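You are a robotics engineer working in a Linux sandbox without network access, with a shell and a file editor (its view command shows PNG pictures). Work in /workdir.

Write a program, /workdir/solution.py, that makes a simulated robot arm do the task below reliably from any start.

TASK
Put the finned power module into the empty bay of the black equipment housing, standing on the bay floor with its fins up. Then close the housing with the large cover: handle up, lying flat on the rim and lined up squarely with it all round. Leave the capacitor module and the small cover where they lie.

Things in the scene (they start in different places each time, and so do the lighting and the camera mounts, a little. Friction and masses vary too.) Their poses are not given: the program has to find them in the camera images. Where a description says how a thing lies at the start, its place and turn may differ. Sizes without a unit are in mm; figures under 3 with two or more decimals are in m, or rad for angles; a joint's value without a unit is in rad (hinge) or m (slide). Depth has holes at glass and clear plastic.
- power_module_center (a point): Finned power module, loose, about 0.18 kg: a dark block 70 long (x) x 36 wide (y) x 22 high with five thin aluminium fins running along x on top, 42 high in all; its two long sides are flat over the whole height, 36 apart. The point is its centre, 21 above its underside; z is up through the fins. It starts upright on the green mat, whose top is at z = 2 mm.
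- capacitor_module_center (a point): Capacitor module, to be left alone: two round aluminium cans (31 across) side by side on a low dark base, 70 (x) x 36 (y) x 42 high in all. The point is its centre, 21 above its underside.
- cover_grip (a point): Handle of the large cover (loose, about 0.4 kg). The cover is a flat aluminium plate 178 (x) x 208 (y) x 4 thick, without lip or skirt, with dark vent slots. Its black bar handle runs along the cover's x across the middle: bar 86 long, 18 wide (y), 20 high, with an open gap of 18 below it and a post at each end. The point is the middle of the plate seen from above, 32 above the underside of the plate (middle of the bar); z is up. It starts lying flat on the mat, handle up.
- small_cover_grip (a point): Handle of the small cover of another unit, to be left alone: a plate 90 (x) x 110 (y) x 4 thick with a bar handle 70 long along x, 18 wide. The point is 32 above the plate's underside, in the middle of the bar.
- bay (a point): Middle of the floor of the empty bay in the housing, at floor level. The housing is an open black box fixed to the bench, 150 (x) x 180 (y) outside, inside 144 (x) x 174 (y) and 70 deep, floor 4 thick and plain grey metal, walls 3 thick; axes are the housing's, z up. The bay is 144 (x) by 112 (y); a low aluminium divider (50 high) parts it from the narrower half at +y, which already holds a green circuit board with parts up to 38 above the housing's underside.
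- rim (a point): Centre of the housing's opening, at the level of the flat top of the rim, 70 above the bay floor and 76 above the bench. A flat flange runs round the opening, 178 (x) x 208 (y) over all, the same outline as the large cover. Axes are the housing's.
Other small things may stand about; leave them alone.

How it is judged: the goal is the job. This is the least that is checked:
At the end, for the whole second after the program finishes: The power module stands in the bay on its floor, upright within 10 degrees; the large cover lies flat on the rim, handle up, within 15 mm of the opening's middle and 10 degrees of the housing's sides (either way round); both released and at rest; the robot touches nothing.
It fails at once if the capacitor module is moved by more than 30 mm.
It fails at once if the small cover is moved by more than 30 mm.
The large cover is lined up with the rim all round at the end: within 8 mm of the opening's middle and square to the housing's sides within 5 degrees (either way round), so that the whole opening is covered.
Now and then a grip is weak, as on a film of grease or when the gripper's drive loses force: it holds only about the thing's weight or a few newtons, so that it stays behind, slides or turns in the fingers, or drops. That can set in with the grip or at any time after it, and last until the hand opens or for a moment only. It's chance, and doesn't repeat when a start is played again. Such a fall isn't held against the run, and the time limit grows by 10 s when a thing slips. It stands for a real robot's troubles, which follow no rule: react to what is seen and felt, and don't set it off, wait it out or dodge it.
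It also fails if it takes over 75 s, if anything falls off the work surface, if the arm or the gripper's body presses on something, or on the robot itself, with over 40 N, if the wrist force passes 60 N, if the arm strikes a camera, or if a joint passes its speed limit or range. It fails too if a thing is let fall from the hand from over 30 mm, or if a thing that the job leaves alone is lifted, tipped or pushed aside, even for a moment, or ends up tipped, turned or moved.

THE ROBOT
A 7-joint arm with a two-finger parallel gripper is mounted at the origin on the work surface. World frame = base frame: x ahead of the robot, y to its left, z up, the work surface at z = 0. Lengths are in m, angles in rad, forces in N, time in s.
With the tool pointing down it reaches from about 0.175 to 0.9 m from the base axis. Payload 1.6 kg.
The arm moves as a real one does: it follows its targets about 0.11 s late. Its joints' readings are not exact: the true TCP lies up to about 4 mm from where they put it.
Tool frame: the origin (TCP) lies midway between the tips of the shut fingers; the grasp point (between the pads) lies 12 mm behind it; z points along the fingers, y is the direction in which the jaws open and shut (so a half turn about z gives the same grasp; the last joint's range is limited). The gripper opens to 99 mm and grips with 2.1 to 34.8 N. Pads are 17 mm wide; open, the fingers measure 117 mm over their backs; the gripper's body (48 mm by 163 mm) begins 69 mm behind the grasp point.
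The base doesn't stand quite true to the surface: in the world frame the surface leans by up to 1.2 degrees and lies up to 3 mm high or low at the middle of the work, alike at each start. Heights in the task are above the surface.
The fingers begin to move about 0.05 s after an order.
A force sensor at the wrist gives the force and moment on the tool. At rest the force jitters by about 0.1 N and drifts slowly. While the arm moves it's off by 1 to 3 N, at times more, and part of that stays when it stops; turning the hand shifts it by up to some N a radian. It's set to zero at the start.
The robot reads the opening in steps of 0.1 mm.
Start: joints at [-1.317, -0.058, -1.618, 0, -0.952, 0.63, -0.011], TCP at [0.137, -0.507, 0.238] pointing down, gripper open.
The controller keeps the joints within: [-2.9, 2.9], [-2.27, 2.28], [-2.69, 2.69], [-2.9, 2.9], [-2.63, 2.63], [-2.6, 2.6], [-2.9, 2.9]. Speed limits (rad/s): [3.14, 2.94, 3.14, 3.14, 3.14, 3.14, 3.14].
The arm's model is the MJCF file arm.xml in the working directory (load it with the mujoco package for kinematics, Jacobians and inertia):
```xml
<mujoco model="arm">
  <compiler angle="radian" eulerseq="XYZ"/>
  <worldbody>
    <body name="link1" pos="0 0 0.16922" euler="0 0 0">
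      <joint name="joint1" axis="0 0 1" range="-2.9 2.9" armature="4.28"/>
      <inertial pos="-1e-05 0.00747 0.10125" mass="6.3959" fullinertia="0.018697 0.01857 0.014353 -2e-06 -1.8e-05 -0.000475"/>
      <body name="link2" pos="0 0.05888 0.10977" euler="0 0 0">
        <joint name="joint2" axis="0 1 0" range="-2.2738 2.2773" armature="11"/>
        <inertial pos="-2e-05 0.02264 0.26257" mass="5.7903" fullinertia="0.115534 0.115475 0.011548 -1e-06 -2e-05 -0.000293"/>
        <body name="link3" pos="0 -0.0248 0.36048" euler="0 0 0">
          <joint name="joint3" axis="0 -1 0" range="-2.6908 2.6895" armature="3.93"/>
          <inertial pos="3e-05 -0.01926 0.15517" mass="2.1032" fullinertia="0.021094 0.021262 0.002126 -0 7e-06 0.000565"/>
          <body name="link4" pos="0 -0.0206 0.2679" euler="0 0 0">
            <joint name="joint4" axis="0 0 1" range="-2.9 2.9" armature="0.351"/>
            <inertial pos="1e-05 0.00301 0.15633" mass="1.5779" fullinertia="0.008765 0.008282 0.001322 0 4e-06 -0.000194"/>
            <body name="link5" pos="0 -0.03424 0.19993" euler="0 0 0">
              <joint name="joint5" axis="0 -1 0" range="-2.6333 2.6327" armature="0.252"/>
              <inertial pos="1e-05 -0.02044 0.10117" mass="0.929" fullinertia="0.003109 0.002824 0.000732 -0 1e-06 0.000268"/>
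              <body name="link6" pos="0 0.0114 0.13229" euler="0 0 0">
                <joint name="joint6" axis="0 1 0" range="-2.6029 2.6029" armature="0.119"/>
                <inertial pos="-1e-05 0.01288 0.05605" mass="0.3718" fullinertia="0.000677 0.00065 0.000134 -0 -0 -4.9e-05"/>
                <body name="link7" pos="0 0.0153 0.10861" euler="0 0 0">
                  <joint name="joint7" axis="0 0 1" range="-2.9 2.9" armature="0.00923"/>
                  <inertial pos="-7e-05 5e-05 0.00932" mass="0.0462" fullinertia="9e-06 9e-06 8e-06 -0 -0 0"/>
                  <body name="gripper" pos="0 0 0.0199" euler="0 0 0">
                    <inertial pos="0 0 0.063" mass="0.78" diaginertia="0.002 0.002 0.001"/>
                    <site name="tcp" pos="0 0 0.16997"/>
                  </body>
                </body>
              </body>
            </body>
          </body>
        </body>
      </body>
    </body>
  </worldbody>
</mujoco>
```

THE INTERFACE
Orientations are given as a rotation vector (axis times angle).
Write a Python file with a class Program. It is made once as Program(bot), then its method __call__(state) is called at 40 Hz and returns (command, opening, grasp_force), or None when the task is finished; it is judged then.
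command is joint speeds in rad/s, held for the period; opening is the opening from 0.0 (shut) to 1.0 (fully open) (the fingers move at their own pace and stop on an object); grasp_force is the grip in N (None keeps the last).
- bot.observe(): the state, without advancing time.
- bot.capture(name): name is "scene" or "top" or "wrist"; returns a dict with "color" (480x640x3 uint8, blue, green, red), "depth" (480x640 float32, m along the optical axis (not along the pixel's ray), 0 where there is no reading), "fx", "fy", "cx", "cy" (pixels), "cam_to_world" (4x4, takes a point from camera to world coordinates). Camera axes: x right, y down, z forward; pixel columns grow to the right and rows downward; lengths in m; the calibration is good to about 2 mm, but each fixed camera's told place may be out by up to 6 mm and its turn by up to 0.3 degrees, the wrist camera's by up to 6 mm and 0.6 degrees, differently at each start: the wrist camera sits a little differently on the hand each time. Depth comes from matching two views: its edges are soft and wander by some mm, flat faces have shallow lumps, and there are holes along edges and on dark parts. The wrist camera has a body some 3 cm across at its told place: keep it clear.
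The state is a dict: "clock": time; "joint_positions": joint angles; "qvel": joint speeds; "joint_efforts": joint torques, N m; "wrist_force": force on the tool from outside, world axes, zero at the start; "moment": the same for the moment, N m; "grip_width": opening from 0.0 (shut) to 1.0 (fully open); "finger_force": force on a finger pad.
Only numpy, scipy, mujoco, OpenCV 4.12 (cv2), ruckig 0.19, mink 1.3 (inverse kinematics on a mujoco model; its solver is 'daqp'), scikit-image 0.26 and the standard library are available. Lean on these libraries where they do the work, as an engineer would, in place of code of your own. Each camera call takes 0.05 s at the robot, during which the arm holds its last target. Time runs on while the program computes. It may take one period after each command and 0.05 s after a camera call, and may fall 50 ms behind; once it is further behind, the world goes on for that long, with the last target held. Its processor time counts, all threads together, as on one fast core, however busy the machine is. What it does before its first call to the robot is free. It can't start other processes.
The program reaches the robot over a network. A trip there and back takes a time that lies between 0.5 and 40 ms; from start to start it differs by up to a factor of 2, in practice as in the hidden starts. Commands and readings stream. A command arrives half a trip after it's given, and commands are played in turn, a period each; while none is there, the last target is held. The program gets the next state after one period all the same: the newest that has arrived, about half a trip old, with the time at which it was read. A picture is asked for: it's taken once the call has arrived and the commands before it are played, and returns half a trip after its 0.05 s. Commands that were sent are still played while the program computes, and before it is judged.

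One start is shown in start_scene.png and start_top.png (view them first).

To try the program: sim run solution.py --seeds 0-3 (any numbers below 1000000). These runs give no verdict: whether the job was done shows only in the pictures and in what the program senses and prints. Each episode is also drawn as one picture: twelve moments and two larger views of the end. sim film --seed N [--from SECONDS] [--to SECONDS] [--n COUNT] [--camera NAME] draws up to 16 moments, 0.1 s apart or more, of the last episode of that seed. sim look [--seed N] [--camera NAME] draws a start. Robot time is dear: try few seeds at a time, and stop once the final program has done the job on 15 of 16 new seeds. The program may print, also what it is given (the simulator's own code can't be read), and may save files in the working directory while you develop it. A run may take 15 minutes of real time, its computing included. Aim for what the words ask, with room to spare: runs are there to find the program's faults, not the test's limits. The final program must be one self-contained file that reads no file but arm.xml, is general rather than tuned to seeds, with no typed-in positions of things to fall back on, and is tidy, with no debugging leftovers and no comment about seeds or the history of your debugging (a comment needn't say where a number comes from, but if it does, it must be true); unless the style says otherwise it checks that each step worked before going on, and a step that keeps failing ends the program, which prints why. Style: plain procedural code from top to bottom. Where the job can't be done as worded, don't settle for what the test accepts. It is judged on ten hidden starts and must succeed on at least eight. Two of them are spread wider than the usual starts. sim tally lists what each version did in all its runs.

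View /workdir/start_scene.png

View /workdir/start_top.png

```bash
cd /workdir; ls -la; cat arm.xml | head -5; sim --help; sim run --help; sim look --help; nproc; python -V
```

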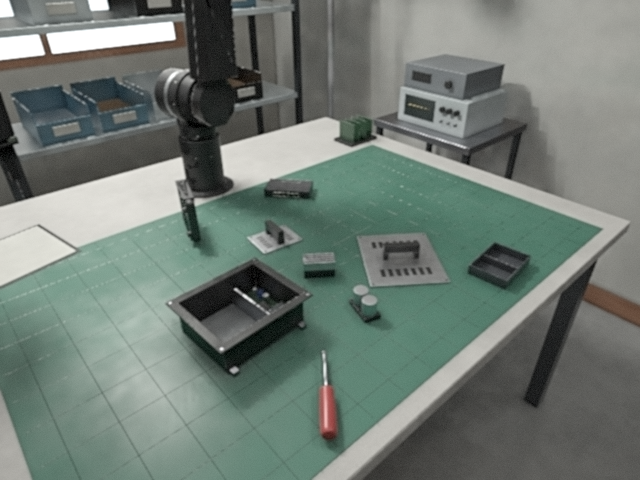

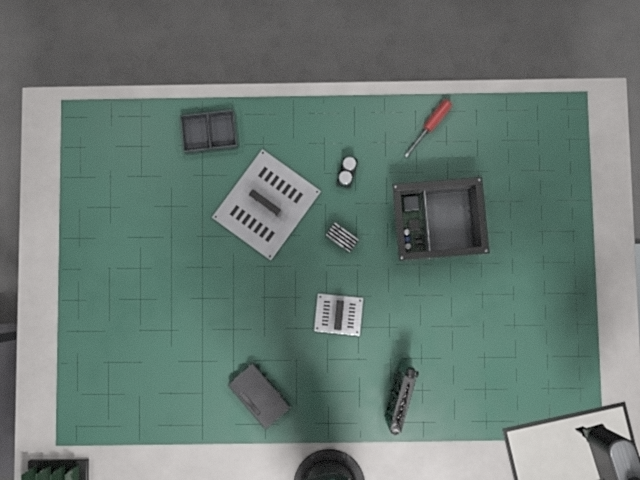

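```text
total 816
drwxr-xr-x  3 agent agent   4096 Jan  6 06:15 .
drwxr-xr-x 23 root  root    4096 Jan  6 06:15 ..
-rw-r--r--  1 agent agent   2408 Jan  1  1970 arm.xml
drwxr-xr-x  2 agent agent   4096 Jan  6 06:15 pics
-rw-r--r--  1 agent agent 412092 Jan  1  1970 start_scene.png
-rw-r--r--  1 agent agent 401612 Jan  1  1970 start_top.png
<mujoco model="arm">
  <compiler angle="radian" eulerseq="XYZ"/>
  <worldbody>
    <body name="link1" pos="0 0 0.16922" euler="0 0 0">
      <joint name="joint1" axis="0 0 1" range="-2.9 2.9" armature="4.28"/>
usage: sim [-h] {run,look,film,tally} ...

positional arguments:
  {run,look,film,tally}

options:
  -h, --help            show this help message and exit
usage: sim run [-h] [--seeds SEEDS] [--film] program

positional arguments:
  program

options:
  -h, --help     show this help message and exit
  --seeds SEEDS
  --film
usage: sim look [-h] [--seed SEED] [--camera CAMERA]

options:
  -h, --help       show this help message and exit
  --seed SEED
  --camera CAMERA
4
Python 3.13.15
```

```bash
cd /workdir; mkdir -p data; cat > grab.py <<'E'
import numpy as np, pickle, time, glob
class Program:
    def __init__(s, bot):
        s.bot=bot
    def __call__(s, st):
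        d={'state':st}
        for n in ['top','scene','wrist']:
            d[n]=s.bot.capture(n)
        d['top2']=s.bot.capture('top')
        d['top3']=s.bot.capture('top')
        k=len(glob.glob('/workdir/data/g*.pkl'))
        pickle.dump(d,open('/workdir/data/g%d_%d.pkl'%(k,time.time()*1000%100000),'wb'))
        print(st)
        for n in ['top','scene','wrist']:
            print(n,{k:v for k,v in d[n].items() if k not in('color','depth')})
        return None
E
sim run grab.py --seeds 0-5; ls data pics
```

```text
seed 0: ran (1.62 s)
  peaks (forces smoothed over 0.04 s; joint_speed as a share of its limit): {'wrist_N': 0.02, 'joint_speed': 0.0}
  printed:
    {'clock': 0.0, 'joint_positions': array([-1.31730297e+00, -5.75926398e-02, -1.61771000e+00,  6.30647212e-05,
           -9.51959140e-01,  6.29808150e-01, -1.12916016e-02]), 'qvel': array([-1.42142659e-03, -6.07466777e-04, -4.84235240e-04, -3.35892930e-05,
           -3.14150529e-04,  1.48640293e-03, -1.06673879e-04]), 'joint_efforts': array([-7.73646415e-02, -2.01088319e+01,  2.24036749e+01, -5.43540126e-01,
            1.54165533e+00, -2.74791583e-02,  6.19111947e-03]), 'wrist_force': array([0., 0., 0.]), 'moment': array([-0.00254341, -0.00164517, -0.00382569]), 'finger_force': 0.0, 'grip_width': 0.9997881355932204}
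    top {'fx': 561.7179217256123, 'fy': 561.7179217256123, 'cx': 319.45337921290775, 'cy': 241.3931318318823, 'cam_to_world': array([[-0.00736625, -0.99561526,  0.09325234,  0.47259843],
           [-0.99989737,  0.00847948,  0.01154721, -0.01627848],
           [-0.01228731, -0.09315771, -0.99557554,  1.34933487],
           [ 0.        ,  0.        ,  0.        ,  1.        ]])}
    scene {'fx': 453.2147771488315, 'fy': 453.2147771488315, 'cx': 327.78699195847133, 'cy': 240.45402528187844, 'cam_to_world': array([[ 0.67735872,  0.39377166, -0.62139283,  1.21345093],
           [ 0.73558156, -0.35077121,  0.57955097, -0.57817357],
           [ 0.01024403, -0.84964901, -0.52724911,  0.61214945],
           [ 0.        ,  0.        ,  0.        ,  1.        ]])}
    wrist {'fx': 352.3039099748998, 'fy': 352.3039099748998, 'cx': 318.4396226722621, 'cy': 242.23775823526324, 'cam_to_world': array([[-9.65268333e-01, -2.50781630e-01, -7.32503861e-02,
             1.72254128e-01],
           [-2.61260332e-01,  9.26240898e-01,  2.71699904e-01,
            -5.75968855e-01],
           [-2.89841239e-04,  2.81400733e-01, -9.59590300e-01,
             3.88487473e-01],
           [ 0.00000000e+00,  0.00000000e+00,  0.00000000e+00,
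             1.00000000e+00]])}
seed 1: ran (1.65 s)
  peaks (forces smoothed over 0.04 s; joint_speed as a share of its limit): {'wrist_N': 0.02, 'joint_speed': 0.0}
  printed:
    {'clock': 0.0, 'joint_positions': array([-1.31729763e+00, -5.75877389e-02, -1.61771746e+00,  5.77417270e-05,
           -9.51957629e-01,  6.29822295e-01, -1.13021716e-02]), 'qvel': array([-0.00126383, -0.00020724,  0.00157186,  0.00089872, -0.00017887,
            0.00066838,  0.00020208]), 'joint_efforts': array([-7.64636244e-02, -2.01021275e+01,  2.24068979e+01, -5.35559260e-01,
            1.54762754e+00, -2.49041900e-02,  6.08614624e-03]), 'wrist_force': array([0., 0., 0.]), 'moment': array([ 0.00377522, -0.00863754,  0.0025555 ]), 'finger_force': 0.0, 'grip_width': 0.9997881355932204}
    top {'fx': 561.7179217256123, 'fy': 561.7179217256123, 'cx': 319.45337921290775, 'cy': 241.3931318318823, 'cam_to_world': array([[-0.02013214, -0.99461586,  0.10165625,  0.45517676],
           [-0.99964956,  0.02177289,  0.0150564 , -0.00600094],
           [-0.01718869, -0.10131751, -0.99470564,  1.37060916],
           [ 0.        ,  0.        ,  0.        ,  1.        ]])}
    scene {'fx': 453.2147771488315, 'fy': 453.2147771488315, 'cx': 327.78699195847133, 'cy': 240.45402528187844, 'cam_to_world': array([[ 0.691261  ,  0.3663459 , -0.62285545,  1.21609081],
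           [ 0.72243227, -0.33151612,  0.60678553, -0.59905038],
           [ 0.01580677, -0.86941805, -0.49382426,  0.57346935],
           [ 0.        ,  0.        ,  0.        ,  1.        ]])}
    wrist {'fx': 352.3039099748998, 'fy': 352.3039099748998, 'cx': 318.4396226722621, 'cy': 242.23775823526324, 'cam_to_world': array([[-9.65268412e-01, -2.50781373e-01, -7.32502313e-02,
             1.72253610e-01],
           [-2.61260042e-01,  9.26241067e-01,  2.71699605e-01,
            -5.75968815e-01],
           [-2.89827722e-04,  2.81400405e-01, -9.59590396e-01,
             3.88483118e-01],
           [ 0.00000000e+00,  0.00000000e+00,  0.00000000e+00,
             1.00000000e+00]])}
seed 2: ran (1.61 s)
  peaks (forces smoothed over 0.04 s; joint_speed as a share of its limit): {'wrist_N': 0.02, 'joint_speed': 0.0}
  printed:
    {'clock': 0.0, 'joint_positions': array([-1.31729043e+00, -5.75875559e-02, -1.61771402e+00,  6.25660389e-05,
           -9.51963447e-01,  6.29826585e-01, -1.12986077e-02]), 'qvel': array([ 0.00032806,  0.00022274,  0.00105412, -0.00081926, -0.00031191,
            0.00011849, -0.00013105]), 'joint_efforts': array([-7.74855919e-02, -2.01082814e+01,  2.23968776e+01, -5.43613255e-01,
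            1.54349208e+00, -2.70241386e-02, -1.06077419e-03]), 'wrist_force': array([0., 0., 0.]), 'moment': array([ 0.00095078,  0.00496027, -0.00270155]), 'finger_force': 0.0, 'grip_width': 0.9997881355932204}
    top {'fx': 561.7179217256123, 'fy': 561.7179217256123, 'cx': 319.45337921290775, 'cy': 241.3931318318823, 'cam_to_world': array([[ 0.01463115, -0.9950701 ,  0.09808889,  0.4666277 ],
           [-0.99984696, -0.01550089, -0.00811065,  0.01087905],
           [ 0.00959113, -0.09795521, -0.99514461,  1.37610875],
           [ 0.        ,  0.        ,  0.        ,  1.        ]])}
    scene {'fx': 453.2147771488315, 'fy': 453.2147771488315, 'cx': 327.78699195847133, 'cy': 240.45402528187844, 'cam_to_world': array([[ 0.67128502,  0.38173273, -0.6353397 ,  1.23270256],
           [ 0.741088  , -0.36052822,  0.56639913, -0.57181839],
           [-0.01284481, -0.85105789, -0.52491474,  0.59792905],
           [ 0.        ,  0.        ,  0.        ,  1.        ]])}
    wrist {'fx': 352.3039099748998, 'fy': 352.3039099748998, 'cx': 318.4396226722621, 'cy': 242.23775823526324, 'cam_to_world': array([[-9.65268396e-01, -2.50781423e-01, -7.32502592e-02,
             1.72254299e-01],
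           [-2.61260098e-01,  9.26240664e-01,  2.71700927e-01,
            -5.75974358e-01],
           [-2.90176612e-04,  2.81401688e-01, -9.59590020e-01,
             3.88476923e-01],
           [ 0.00000000e+00,  0.00000000e+00,  0.00000000e+00,
             1.00000000e+00]])}
seed 3: ran (1.62 s)
  peaks (forces smoothed over 0.04 s; joint_speed as a share of its limit): {'wrist_N': 0.02, 'joint_speed': 0.0}
  printed:
    {'clock': 0.0, 'joint_positions': array([-1.31729562e+00, -5.75885181e-02, -1.61771936e+00,  6.19583169e-05,
           -9.51950432e-01,  6.29819477e-01, -1.12969214e-02]), 'qvel': array([-0.00023448,  0.00043544,  0.00019561, -0.00056834, -0.00083403,
           -0.00080537, -0.00027159]), 'joint_efforts': array([-7.06788548e-02, -2.01054184e+01,  2.24003779e+01, -5.49736088e-01,
            1.54331777e+00, -2.31327231e-02,  7.48538802e-03]), 'wrist_force': array([0., 0., 0.]), 'moment': array([-0.00251258, -0.00349293, -0.0053413 ]), 'finger_force': 0.0, 'grip_width': 0.9997881355932204}
    top {'fx': 561.7179217256123, 'fy': 561.7179217256123, 'cx': 319.45337921290775, 'cy': 241.3931318318823, 'cam_to_world': array([[ 0.02331791, -0.9972319 ,  0.07060324,  0.47966047],
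           [-0.9995072 , -0.02177001,  0.02261464, -0.0059299 ],
           [-0.02101501, -0.07109578, -0.99724809,  1.37673296],
           [ 0.        ,  0.        ,  0.        ,  1.        ]])}
    scene {'fx': 453.2147771488315, 'fy': 453.2147771488315, 'cx': 327.78699195847133, 'cy': 240.45402528187844, 'cam_to_world': array([[ 0.6737082 ,  0.3889074 , -0.62838546,  1.23193105],
           [ 0.73899361, -0.35179781,  0.57456657, -0.58727541],
           [ 0.00238857, -0.85146305, -0.52440916,  0.59899172],
           [ 0.        ,  0.        ,  0.        ,  1.        ]])}
    wrist {'fx': 352.3039099748998, 'fy': 352.3039099748998, 'cx': 318.4396226722621, 'cy': 242.23775823526324, 'cam_to_world': array([[-9.65268333e-01, -2.50781630e-01, -7.32503861e-02,
             1.72254192e-01],
           [-2.61260332e-01,  9.26240898e-01,  2.71699904e-01,
            -5.75970725e-01],
           [-2.89841239e-04,  2.81400733e-01, -9.59590300e-01,
             3.88484519e-01],
           [ 0.00000000e+00,  0.00000000e+00,  0.00000000e+00,
             1.00000000e+00]])}
seed 4: ran (1.61 s)
  peaks (forces smoothed over 0.04 s; joint_speed as a share of its limit): {'wrist_N': 0.02, 'joint_speed': 0.0}
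  printed:
    {'clock': 0.0, 'joint_positions': array([-1.31729637e+00, -5.75875138e-02, -1.61771553e+00,  6.62462550e-05,
           -9.51956514e-01,  6.29819113e-01, -1.13085261e-02]), 'qvel': array([-6.55329988e-04, -6.39710848e-04, -8.64699352e-05,  2.20575279e-04,
           -4.20701598e-04, -3.65523846e-04, -2.74385197e-04]), 'joint_efforts': array([-7.50795932e-02, -2.01137073e+01,  2.23979279e+01, -5.42383742e-01,
            1.54026785e+00, -1.81979019e-02, -2.68491986e-03]), 'wrist_force': array([0., 0., 0.]), 'moment': array([ 0.00992103, -0.0071257 ,  0.01065405]), 'finger_force': 0.0, 'grip_width': 0.9997881355932204}
    top {'fx': 561.7179217256123, 'fy': 561.7179217256123, 'cx': 319.45337921290775, 'cy': 241.3931318318823, 'cam_to_world': array([[ 0.01193029, -0.99446903,  0.10435045,  0.45624597],
           [-0.99956631, -0.009051  ,  0.02802264, -0.01914977],
           [-0.02692317, -0.10463952, -0.99414572,  1.37381085],
           [ 0.        ,  0.        ,  0.        ,  1.        ]])}
    scene {'fx': 453.2147771488315, 'fy': 453.2147771488315, 'cx': 327.78699195847133, 'cy': 240.45402528187844, 'cam_to_world': array([[ 0.6666003 ,  0.37368765, -0.64498185,  1.22950167],
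           [ 0.74541113, -0.33708563,  0.5750961 , -0.56219002],
           [-0.00250781, -0.86413588, -0.50325231,  0.59899134],
           [ 0.        ,  0.        ,  0.        ,  1.        ]])}
    wrist {'fx': 352.3039099748998, 'fy': 352.3039099748998, 'cx': 318.4396226722621, 'cy': 242.23775823526324, 'cam_to_world': array([[-9.65268396e-01, -2.50781423e-01, -7.32502592e-02,
             1.72253242e-01],
           [-2.61260098e-01,  9.26240664e-01,  2.71700927e-01,
            -5.75966629e-01],
           [-2.90176612e-04,  2.81401688e-01, -9.59590020e-01,
             3.88482104e-01],
           [ 0.00000000e+00,  0.00000000e+00,  0.00000000e+00,
             1.00000000e+00]])}
seed 5: ran (1.61 s)
  peaks (forces smoothed over 0.04 s; joint_speed as a share of its limit): {'wrist_N': 0.02, 'joint_speed': 0.0}
  printed:
    {'clock': 0.0, 'joint_positions': array([-1.31729521e+00, -5.75931841e-02, -1.61771692e+00,  5.38032557e-05,
           -9.51955498e-01,  6.29812393e-01, -1.13101458e-02]), 'qvel': array([-8.72330448e-04, -1.11643529e-03,  7.36000523e-04, -5.03891313e-05,
           -3.58996725e-04, -1.50885720e-03, -8.99213056e-04]), 'joint_efforts': array([-7.22831951e-02, -2.01153357e+01,  2.24040726e+01, -5.52822095e-01,
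            1.53905802e+00, -2.86891712e-02,  8.92709320e-03]), 'wrist_force': array([0., 0., 0.]), 'moment': array([-0.00083844,  0.00224424,  0.00359754]), 'finger_force': 0.0, 'grip_width': 0.9997881355932204}
    top {'fx': 561.7179217256123, 'fy': 561.7179217256123, 'cx': 319.45337921290775, 'cy': 241.3931318318823, 'cam_to_world': array([[-0.01614573, -0.99590089,  0.08899854,  0.46509468],
           [-0.99986864,  0.0159553 , -0.00285072,  0.00596585],
           [ 0.00141904, -0.08903288, -0.99602768,  1.3617972 ],
           [ 0.        ,  0.        ,  0.        ,  1.        ]])}
    scene {'fx': 453.2147771488315, 'fy': 453.2147771488315, 'cx': 327.78699195847133, 'cy': 240.45402528187844, 'cam_to_world': array([[ 0.68122044,  0.38936615, -0.61994573,  1.21972591],
           [ 0.73166173, -0.33354522,  0.59449029, -0.59018019],
           [ 0.02469446, -0.8585695 , -0.51210213,  0.59782929],
           [ 0.        ,  0.        ,  0.        ,  1.        ]])}
    wrist {'fx': 352.3039099748998, 'fy': 352.3039099748998, 'cx': 318.4396226722621, 'cy': 242.23775823526324, 'cam_to_world': array([[-9.65268396e-01, -2.50781423e-01, -7.32502592e-02,
             1.72254646e-01],
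           [-2.61260098e-01,  9.26240664e-01,  2.71700927e-01,
            -5.75974637e-01],
           [-2.90176612e-04,  2.81401688e-01, -9.59590020e-01,
             3.88479921e-01],
           [ 0.00000000e+00,  0.00000000e+00,  0.00000000e+00,
             1.00000000e+00]])}
6 run
data:
g0_39088.pkl
g1_39141.pkl
g2_39161.pkl
g3_39286.pkl
g4_45490.pkl
g5_46018.pkl

pics:
```

```bash
cd /workdir; cat > v.py <<'E'
import pickle,glob,cv2,numpy as np
def cloud(c):
    d=c['depth'];v,u=np.mgrid[:480,:640]
    P=np.stack([(u-c['cx'])/c['fx']*d,(v-c['cy'])/c['fy']*d,d],-1)
    T=c['cam_to_world'];return P@T[:3,:3].T+T[:3,3]
if __name__=='__main__':
  rows=[];cs=[]
  for f in sorted(glob.glob('data/g*.pkl')):
    D=pickle.load(open(f,'rb'));c=D['top']
    z=cloud(c)[...,2]
    im=cv2.applyColorMap(np.clip((z+.02)/.12*255,0,255).astype('u1'),cv2.COLORMAP_TURBO);im[c['depth']==0]=0
    rows.append(im);cs.append(c['color'])
  cv2.imwrite('a.png',np.vstack([np.hstack(cs[:3]),np.hstack(cs[3:])]))
  cv2.imwrite('b.png',np.vstack([np.hstack(rows[:3]),np.hstack(rows[3:])]))
  c=D['wrist'];d=c['depth']
  im=cv2.applyColorMap(np.clip(d/.5*255,0,255).astype('u1'),cv2.COLORMAP_TURBO);im[d==0]=0
  cv2.imwrite('c.png',np.hstack([c['color'],im]))
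E
python v.py
```

View /workdir/a.png

View /workdir/b.png

View /workdir/c.png

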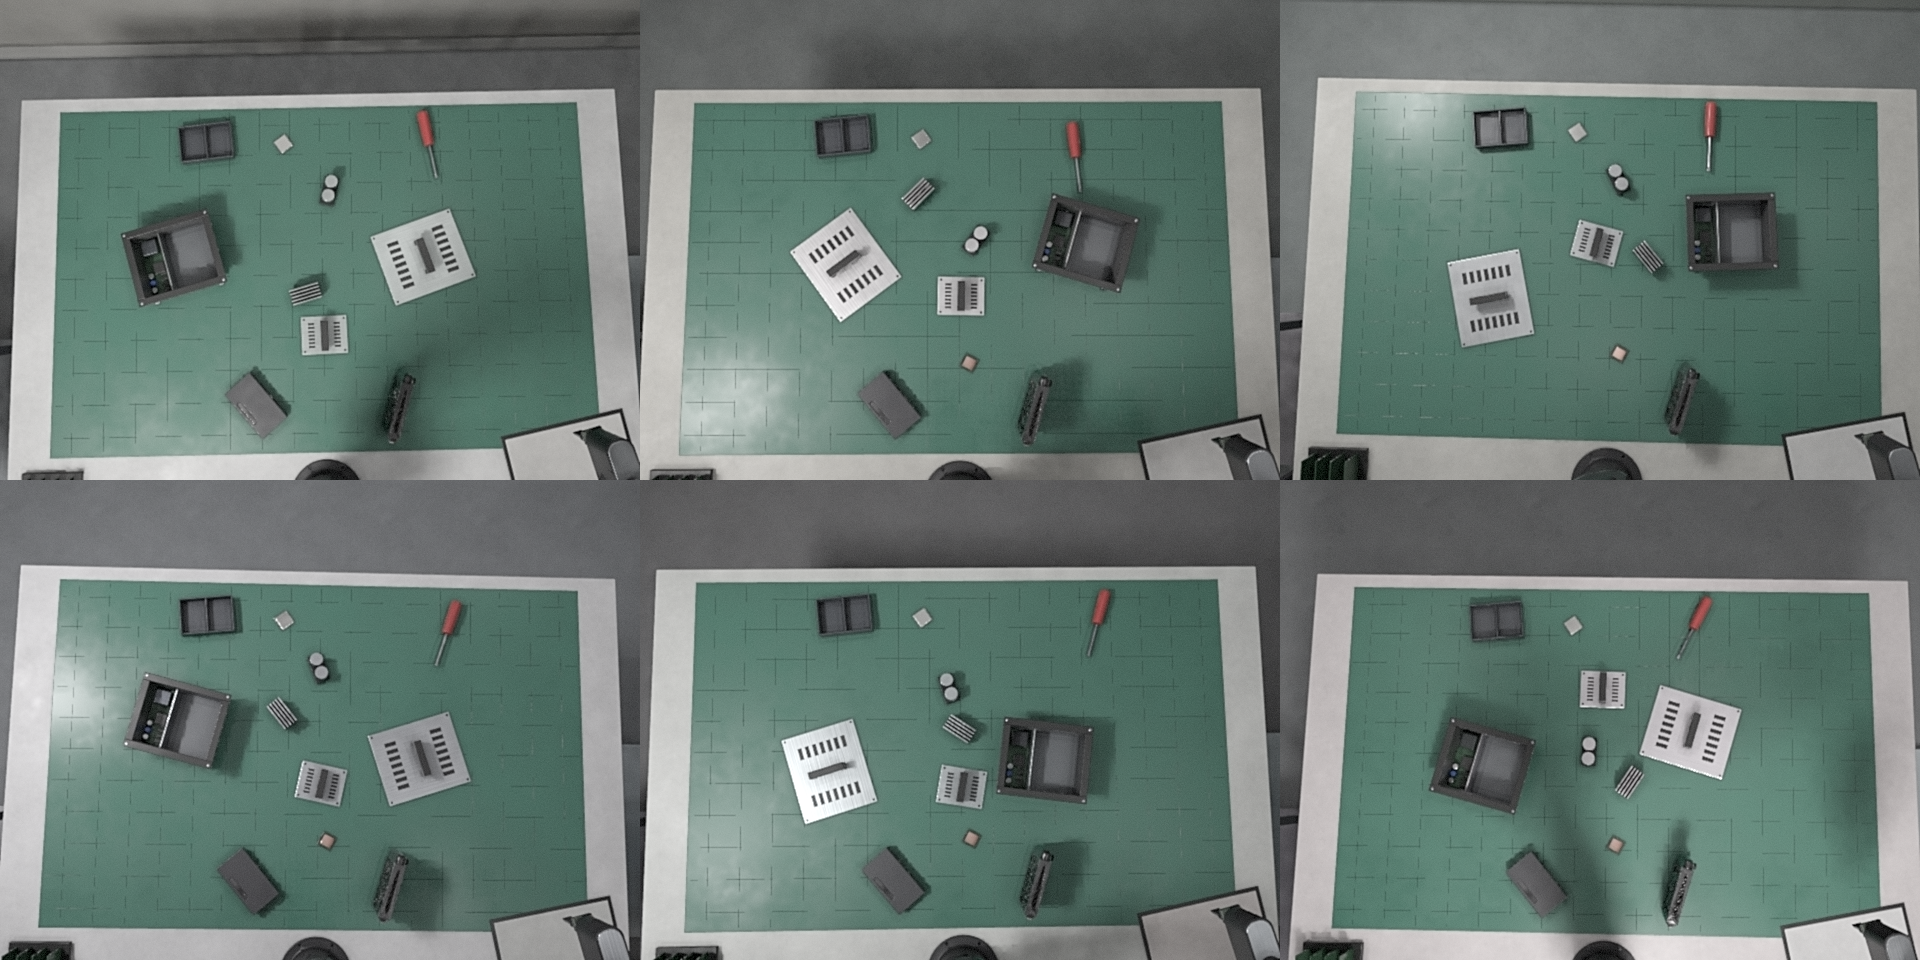

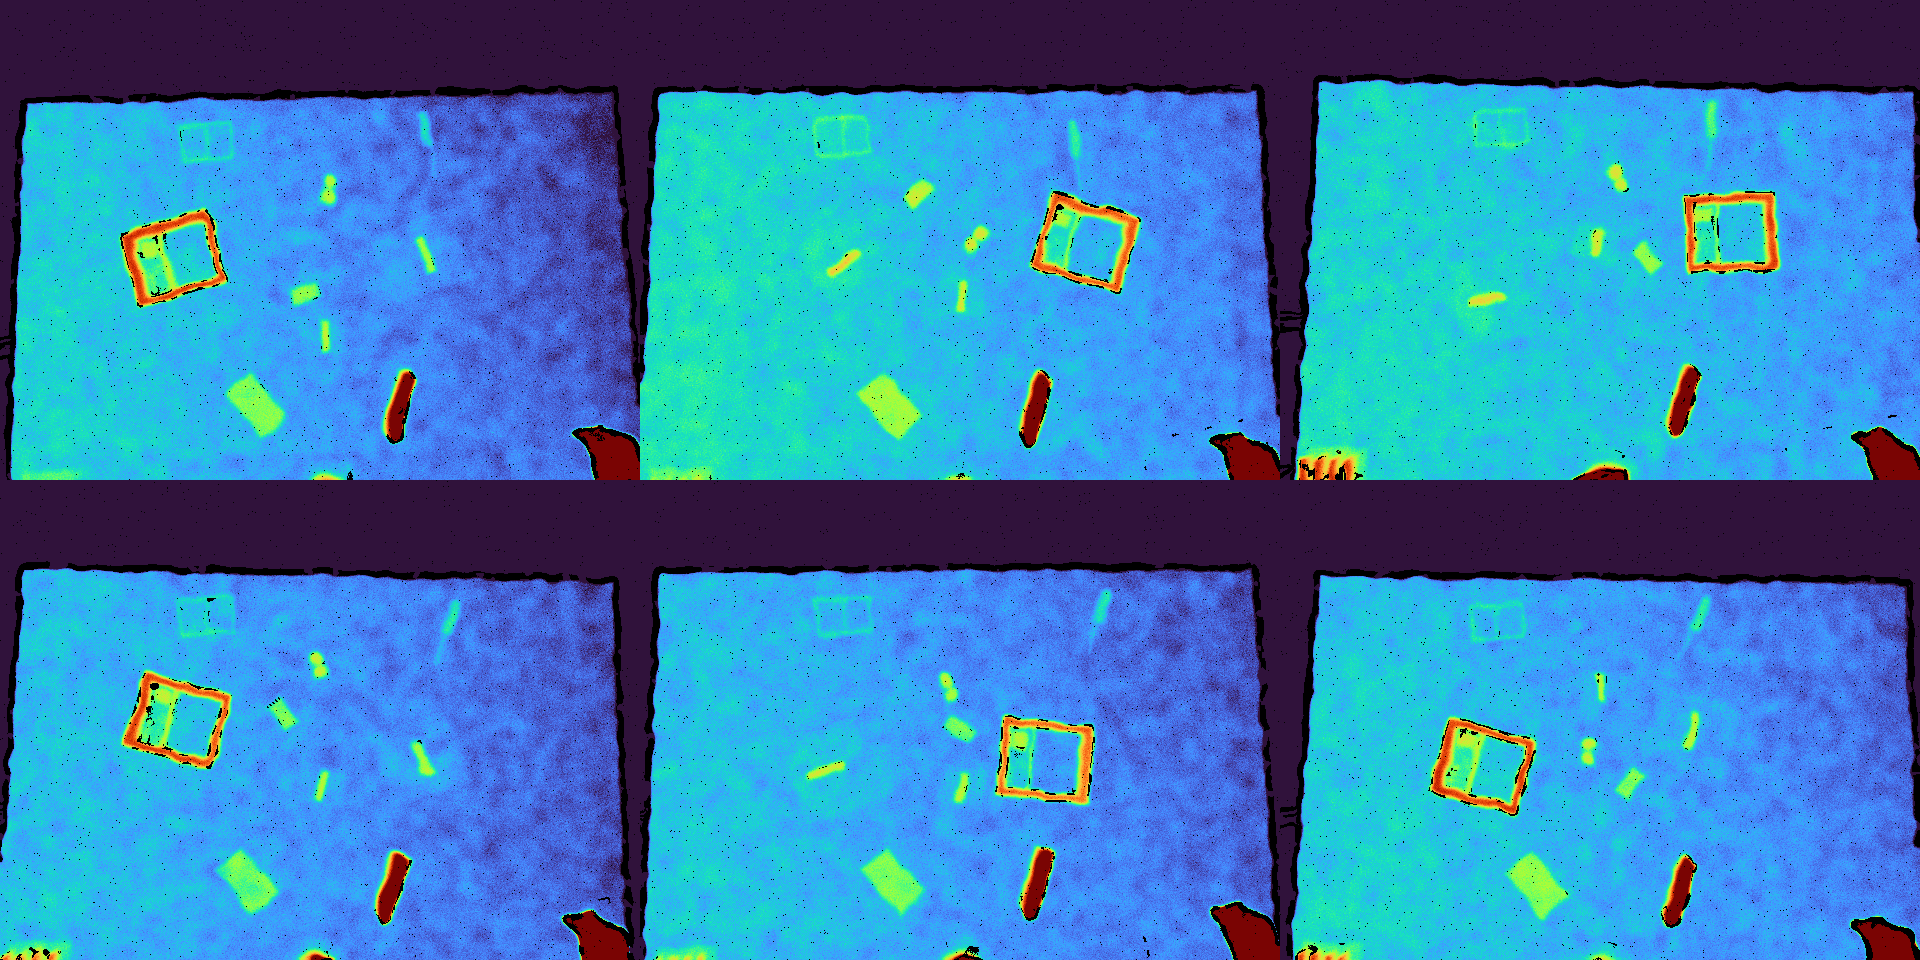

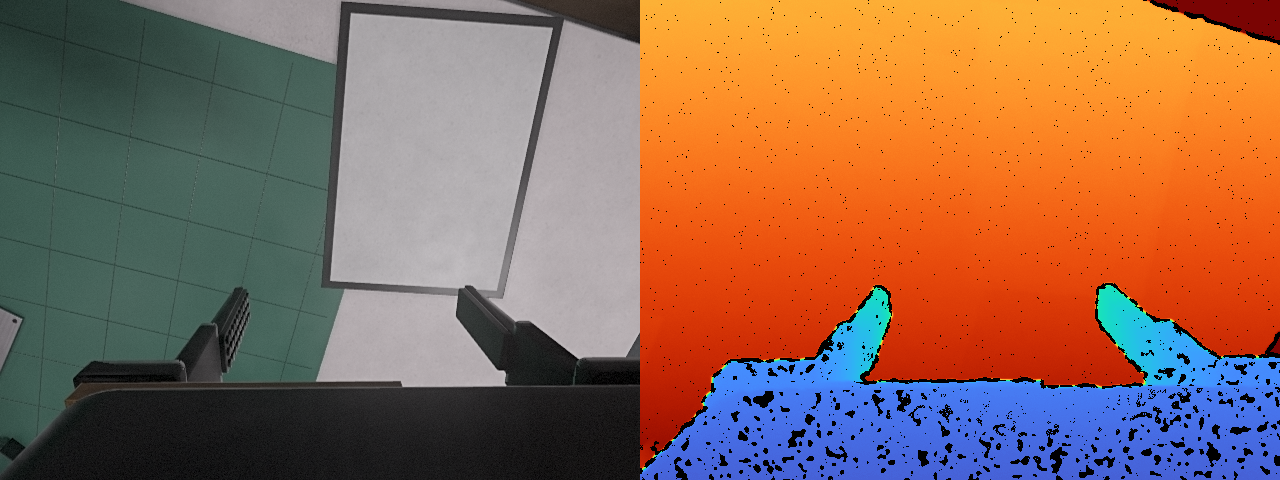

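```bash
cd /workdir; cat > t1.py <<'E'
import pickle,glob,cv2,numpy as np,mujoco
from v import cloud
from scipy.spatial.transform import Rotation as R
m=mujoco.MjModel.from_xml_path('arm.xml');d=mujoco.MjData(m)
rows=[]
for f in sorted(glob.glob('data/g*.pkl')):
    D=pickle.load(open(f,'rb'));c=D['top'];P=cloud(c)
    p=P[(c['depth']>0)&(abs(P[...,2])<.04)]
    A=np.c_[p[:,:2],np.ones(len(p))];k=np.ones(len(p),bool)
    for t in(.02,.01,.006,.006):
        co=np.linalg.lstsq(A[k],p[k,2],rcond=None)[0];k=abs(A@co-p[:,2])<t
    e=(D['top2']['depth']-D['top3']['depth'])[150:300,100:500]
    print(co.round(4),(A@co-p[:,2])[k].std(),np.median(abs(e)))
    h=P[...,2]-P[...,:2]@co[:2]-co[2]
    print(' board',np.percentile(h[360:445,370:430],99))
    d.qpos[:]=D['state']['joint_positions'];mujoco.mj_kinematics(m,d)
    T=np.eye(4);T[:3,:3]=d.site_xmat[0].reshape(3,3);T[:3,3]=d.site_xpos[0]
    w=dict(D['wrist']);X=np.linalg.inv(T)@w['cam_to_world'];w['cam_to_world']=X
    Q=cloud(w);q=Q[(w['depth']>0)&(Q[...,2]<.05)]*1000
    im=np.full((400,1000,3),255,'u1')
    for a in q:
        cv2.circle(im,(int(300+a[1]*3),int(340+a[2]*3)),0,(0,0,0))
        if a[2]>-45:cv2.circle(im,(int((720 if a[1]<0 else 880)+a[0]*3),int(340+a[2]*3)),0,(0,0,200))
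    cv2.line(im,(0,340),(1000,340),(255,0,0));
    for x in(300,720,880):cv2.line(im,(x,0),(x,400),(255,0,0))
    rows.append(im)
print(T,X)
cv2.imwrite('a.png',np.vstack([np.hstack(rows[i:i+2]) for i in(0,2,4)]))
cv2.imwrite('b.png',cv2.resize(D['wrist']['color'][260:400,160:600],None,fx=4,fy=4,interpolation=cv2.INTER_CUBIC)*2)
E
python t1.py
```

View /workdir/a.png

```text
[-0.005   0.0189  0.0052] 0.002904801879232289 0.003114581
 board 1.3678040138993812
[-0.004   0.0154  0.0116] 0.0028750892895204614 0.0030931234
 board 1.3399465911558999
[-0.0043  0.0106  0.0123] 0.002914401921393627 0.0031518936
 board 1.3665268687650873
[-0.0012  0.0143  0.0032] 0.00291454542406475 0.0031781793
 board 1.3732645921330524
[-0.0046  0.0142  0.0058] 0.002896484943664893 0.0031226873
 board 1.3580643301661655
[-0.0057  0.0136  0.0091] 0.0029055615549497655 0.0031269193
 board 1.3675969932500427
[[-2.61725125e-01  9.65142455e-01 -1.38683593e-05  1.37404791e-01]
 [ 9.65142405e-01  2.61725116e-01  3.17661213e-04 -5.06577951e-01]
 [ 3.10218021e-04  6.97549791e-05 -9.99999949e-01  2.38450527e-01]
 [ 0.00000000e+00  0.00000000e+00  0.00000000e+00  1.00000000e+00]] [[ 4.81702673e-04  9.59677238e-01  2.81103838e-01 -7.60441284e-02]
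 [-9.99999860e-01  4.00275739e-04  3.47085582e-04  1.54834255e-02]
 [ 2.20571086e-04 -2.81103966e-01  9.59677296e-01 -1.50054094e-01]
 [ 0.00000000e+00  0.00000000e+00  0.00000000e+00  1.00000000e+00]]
```

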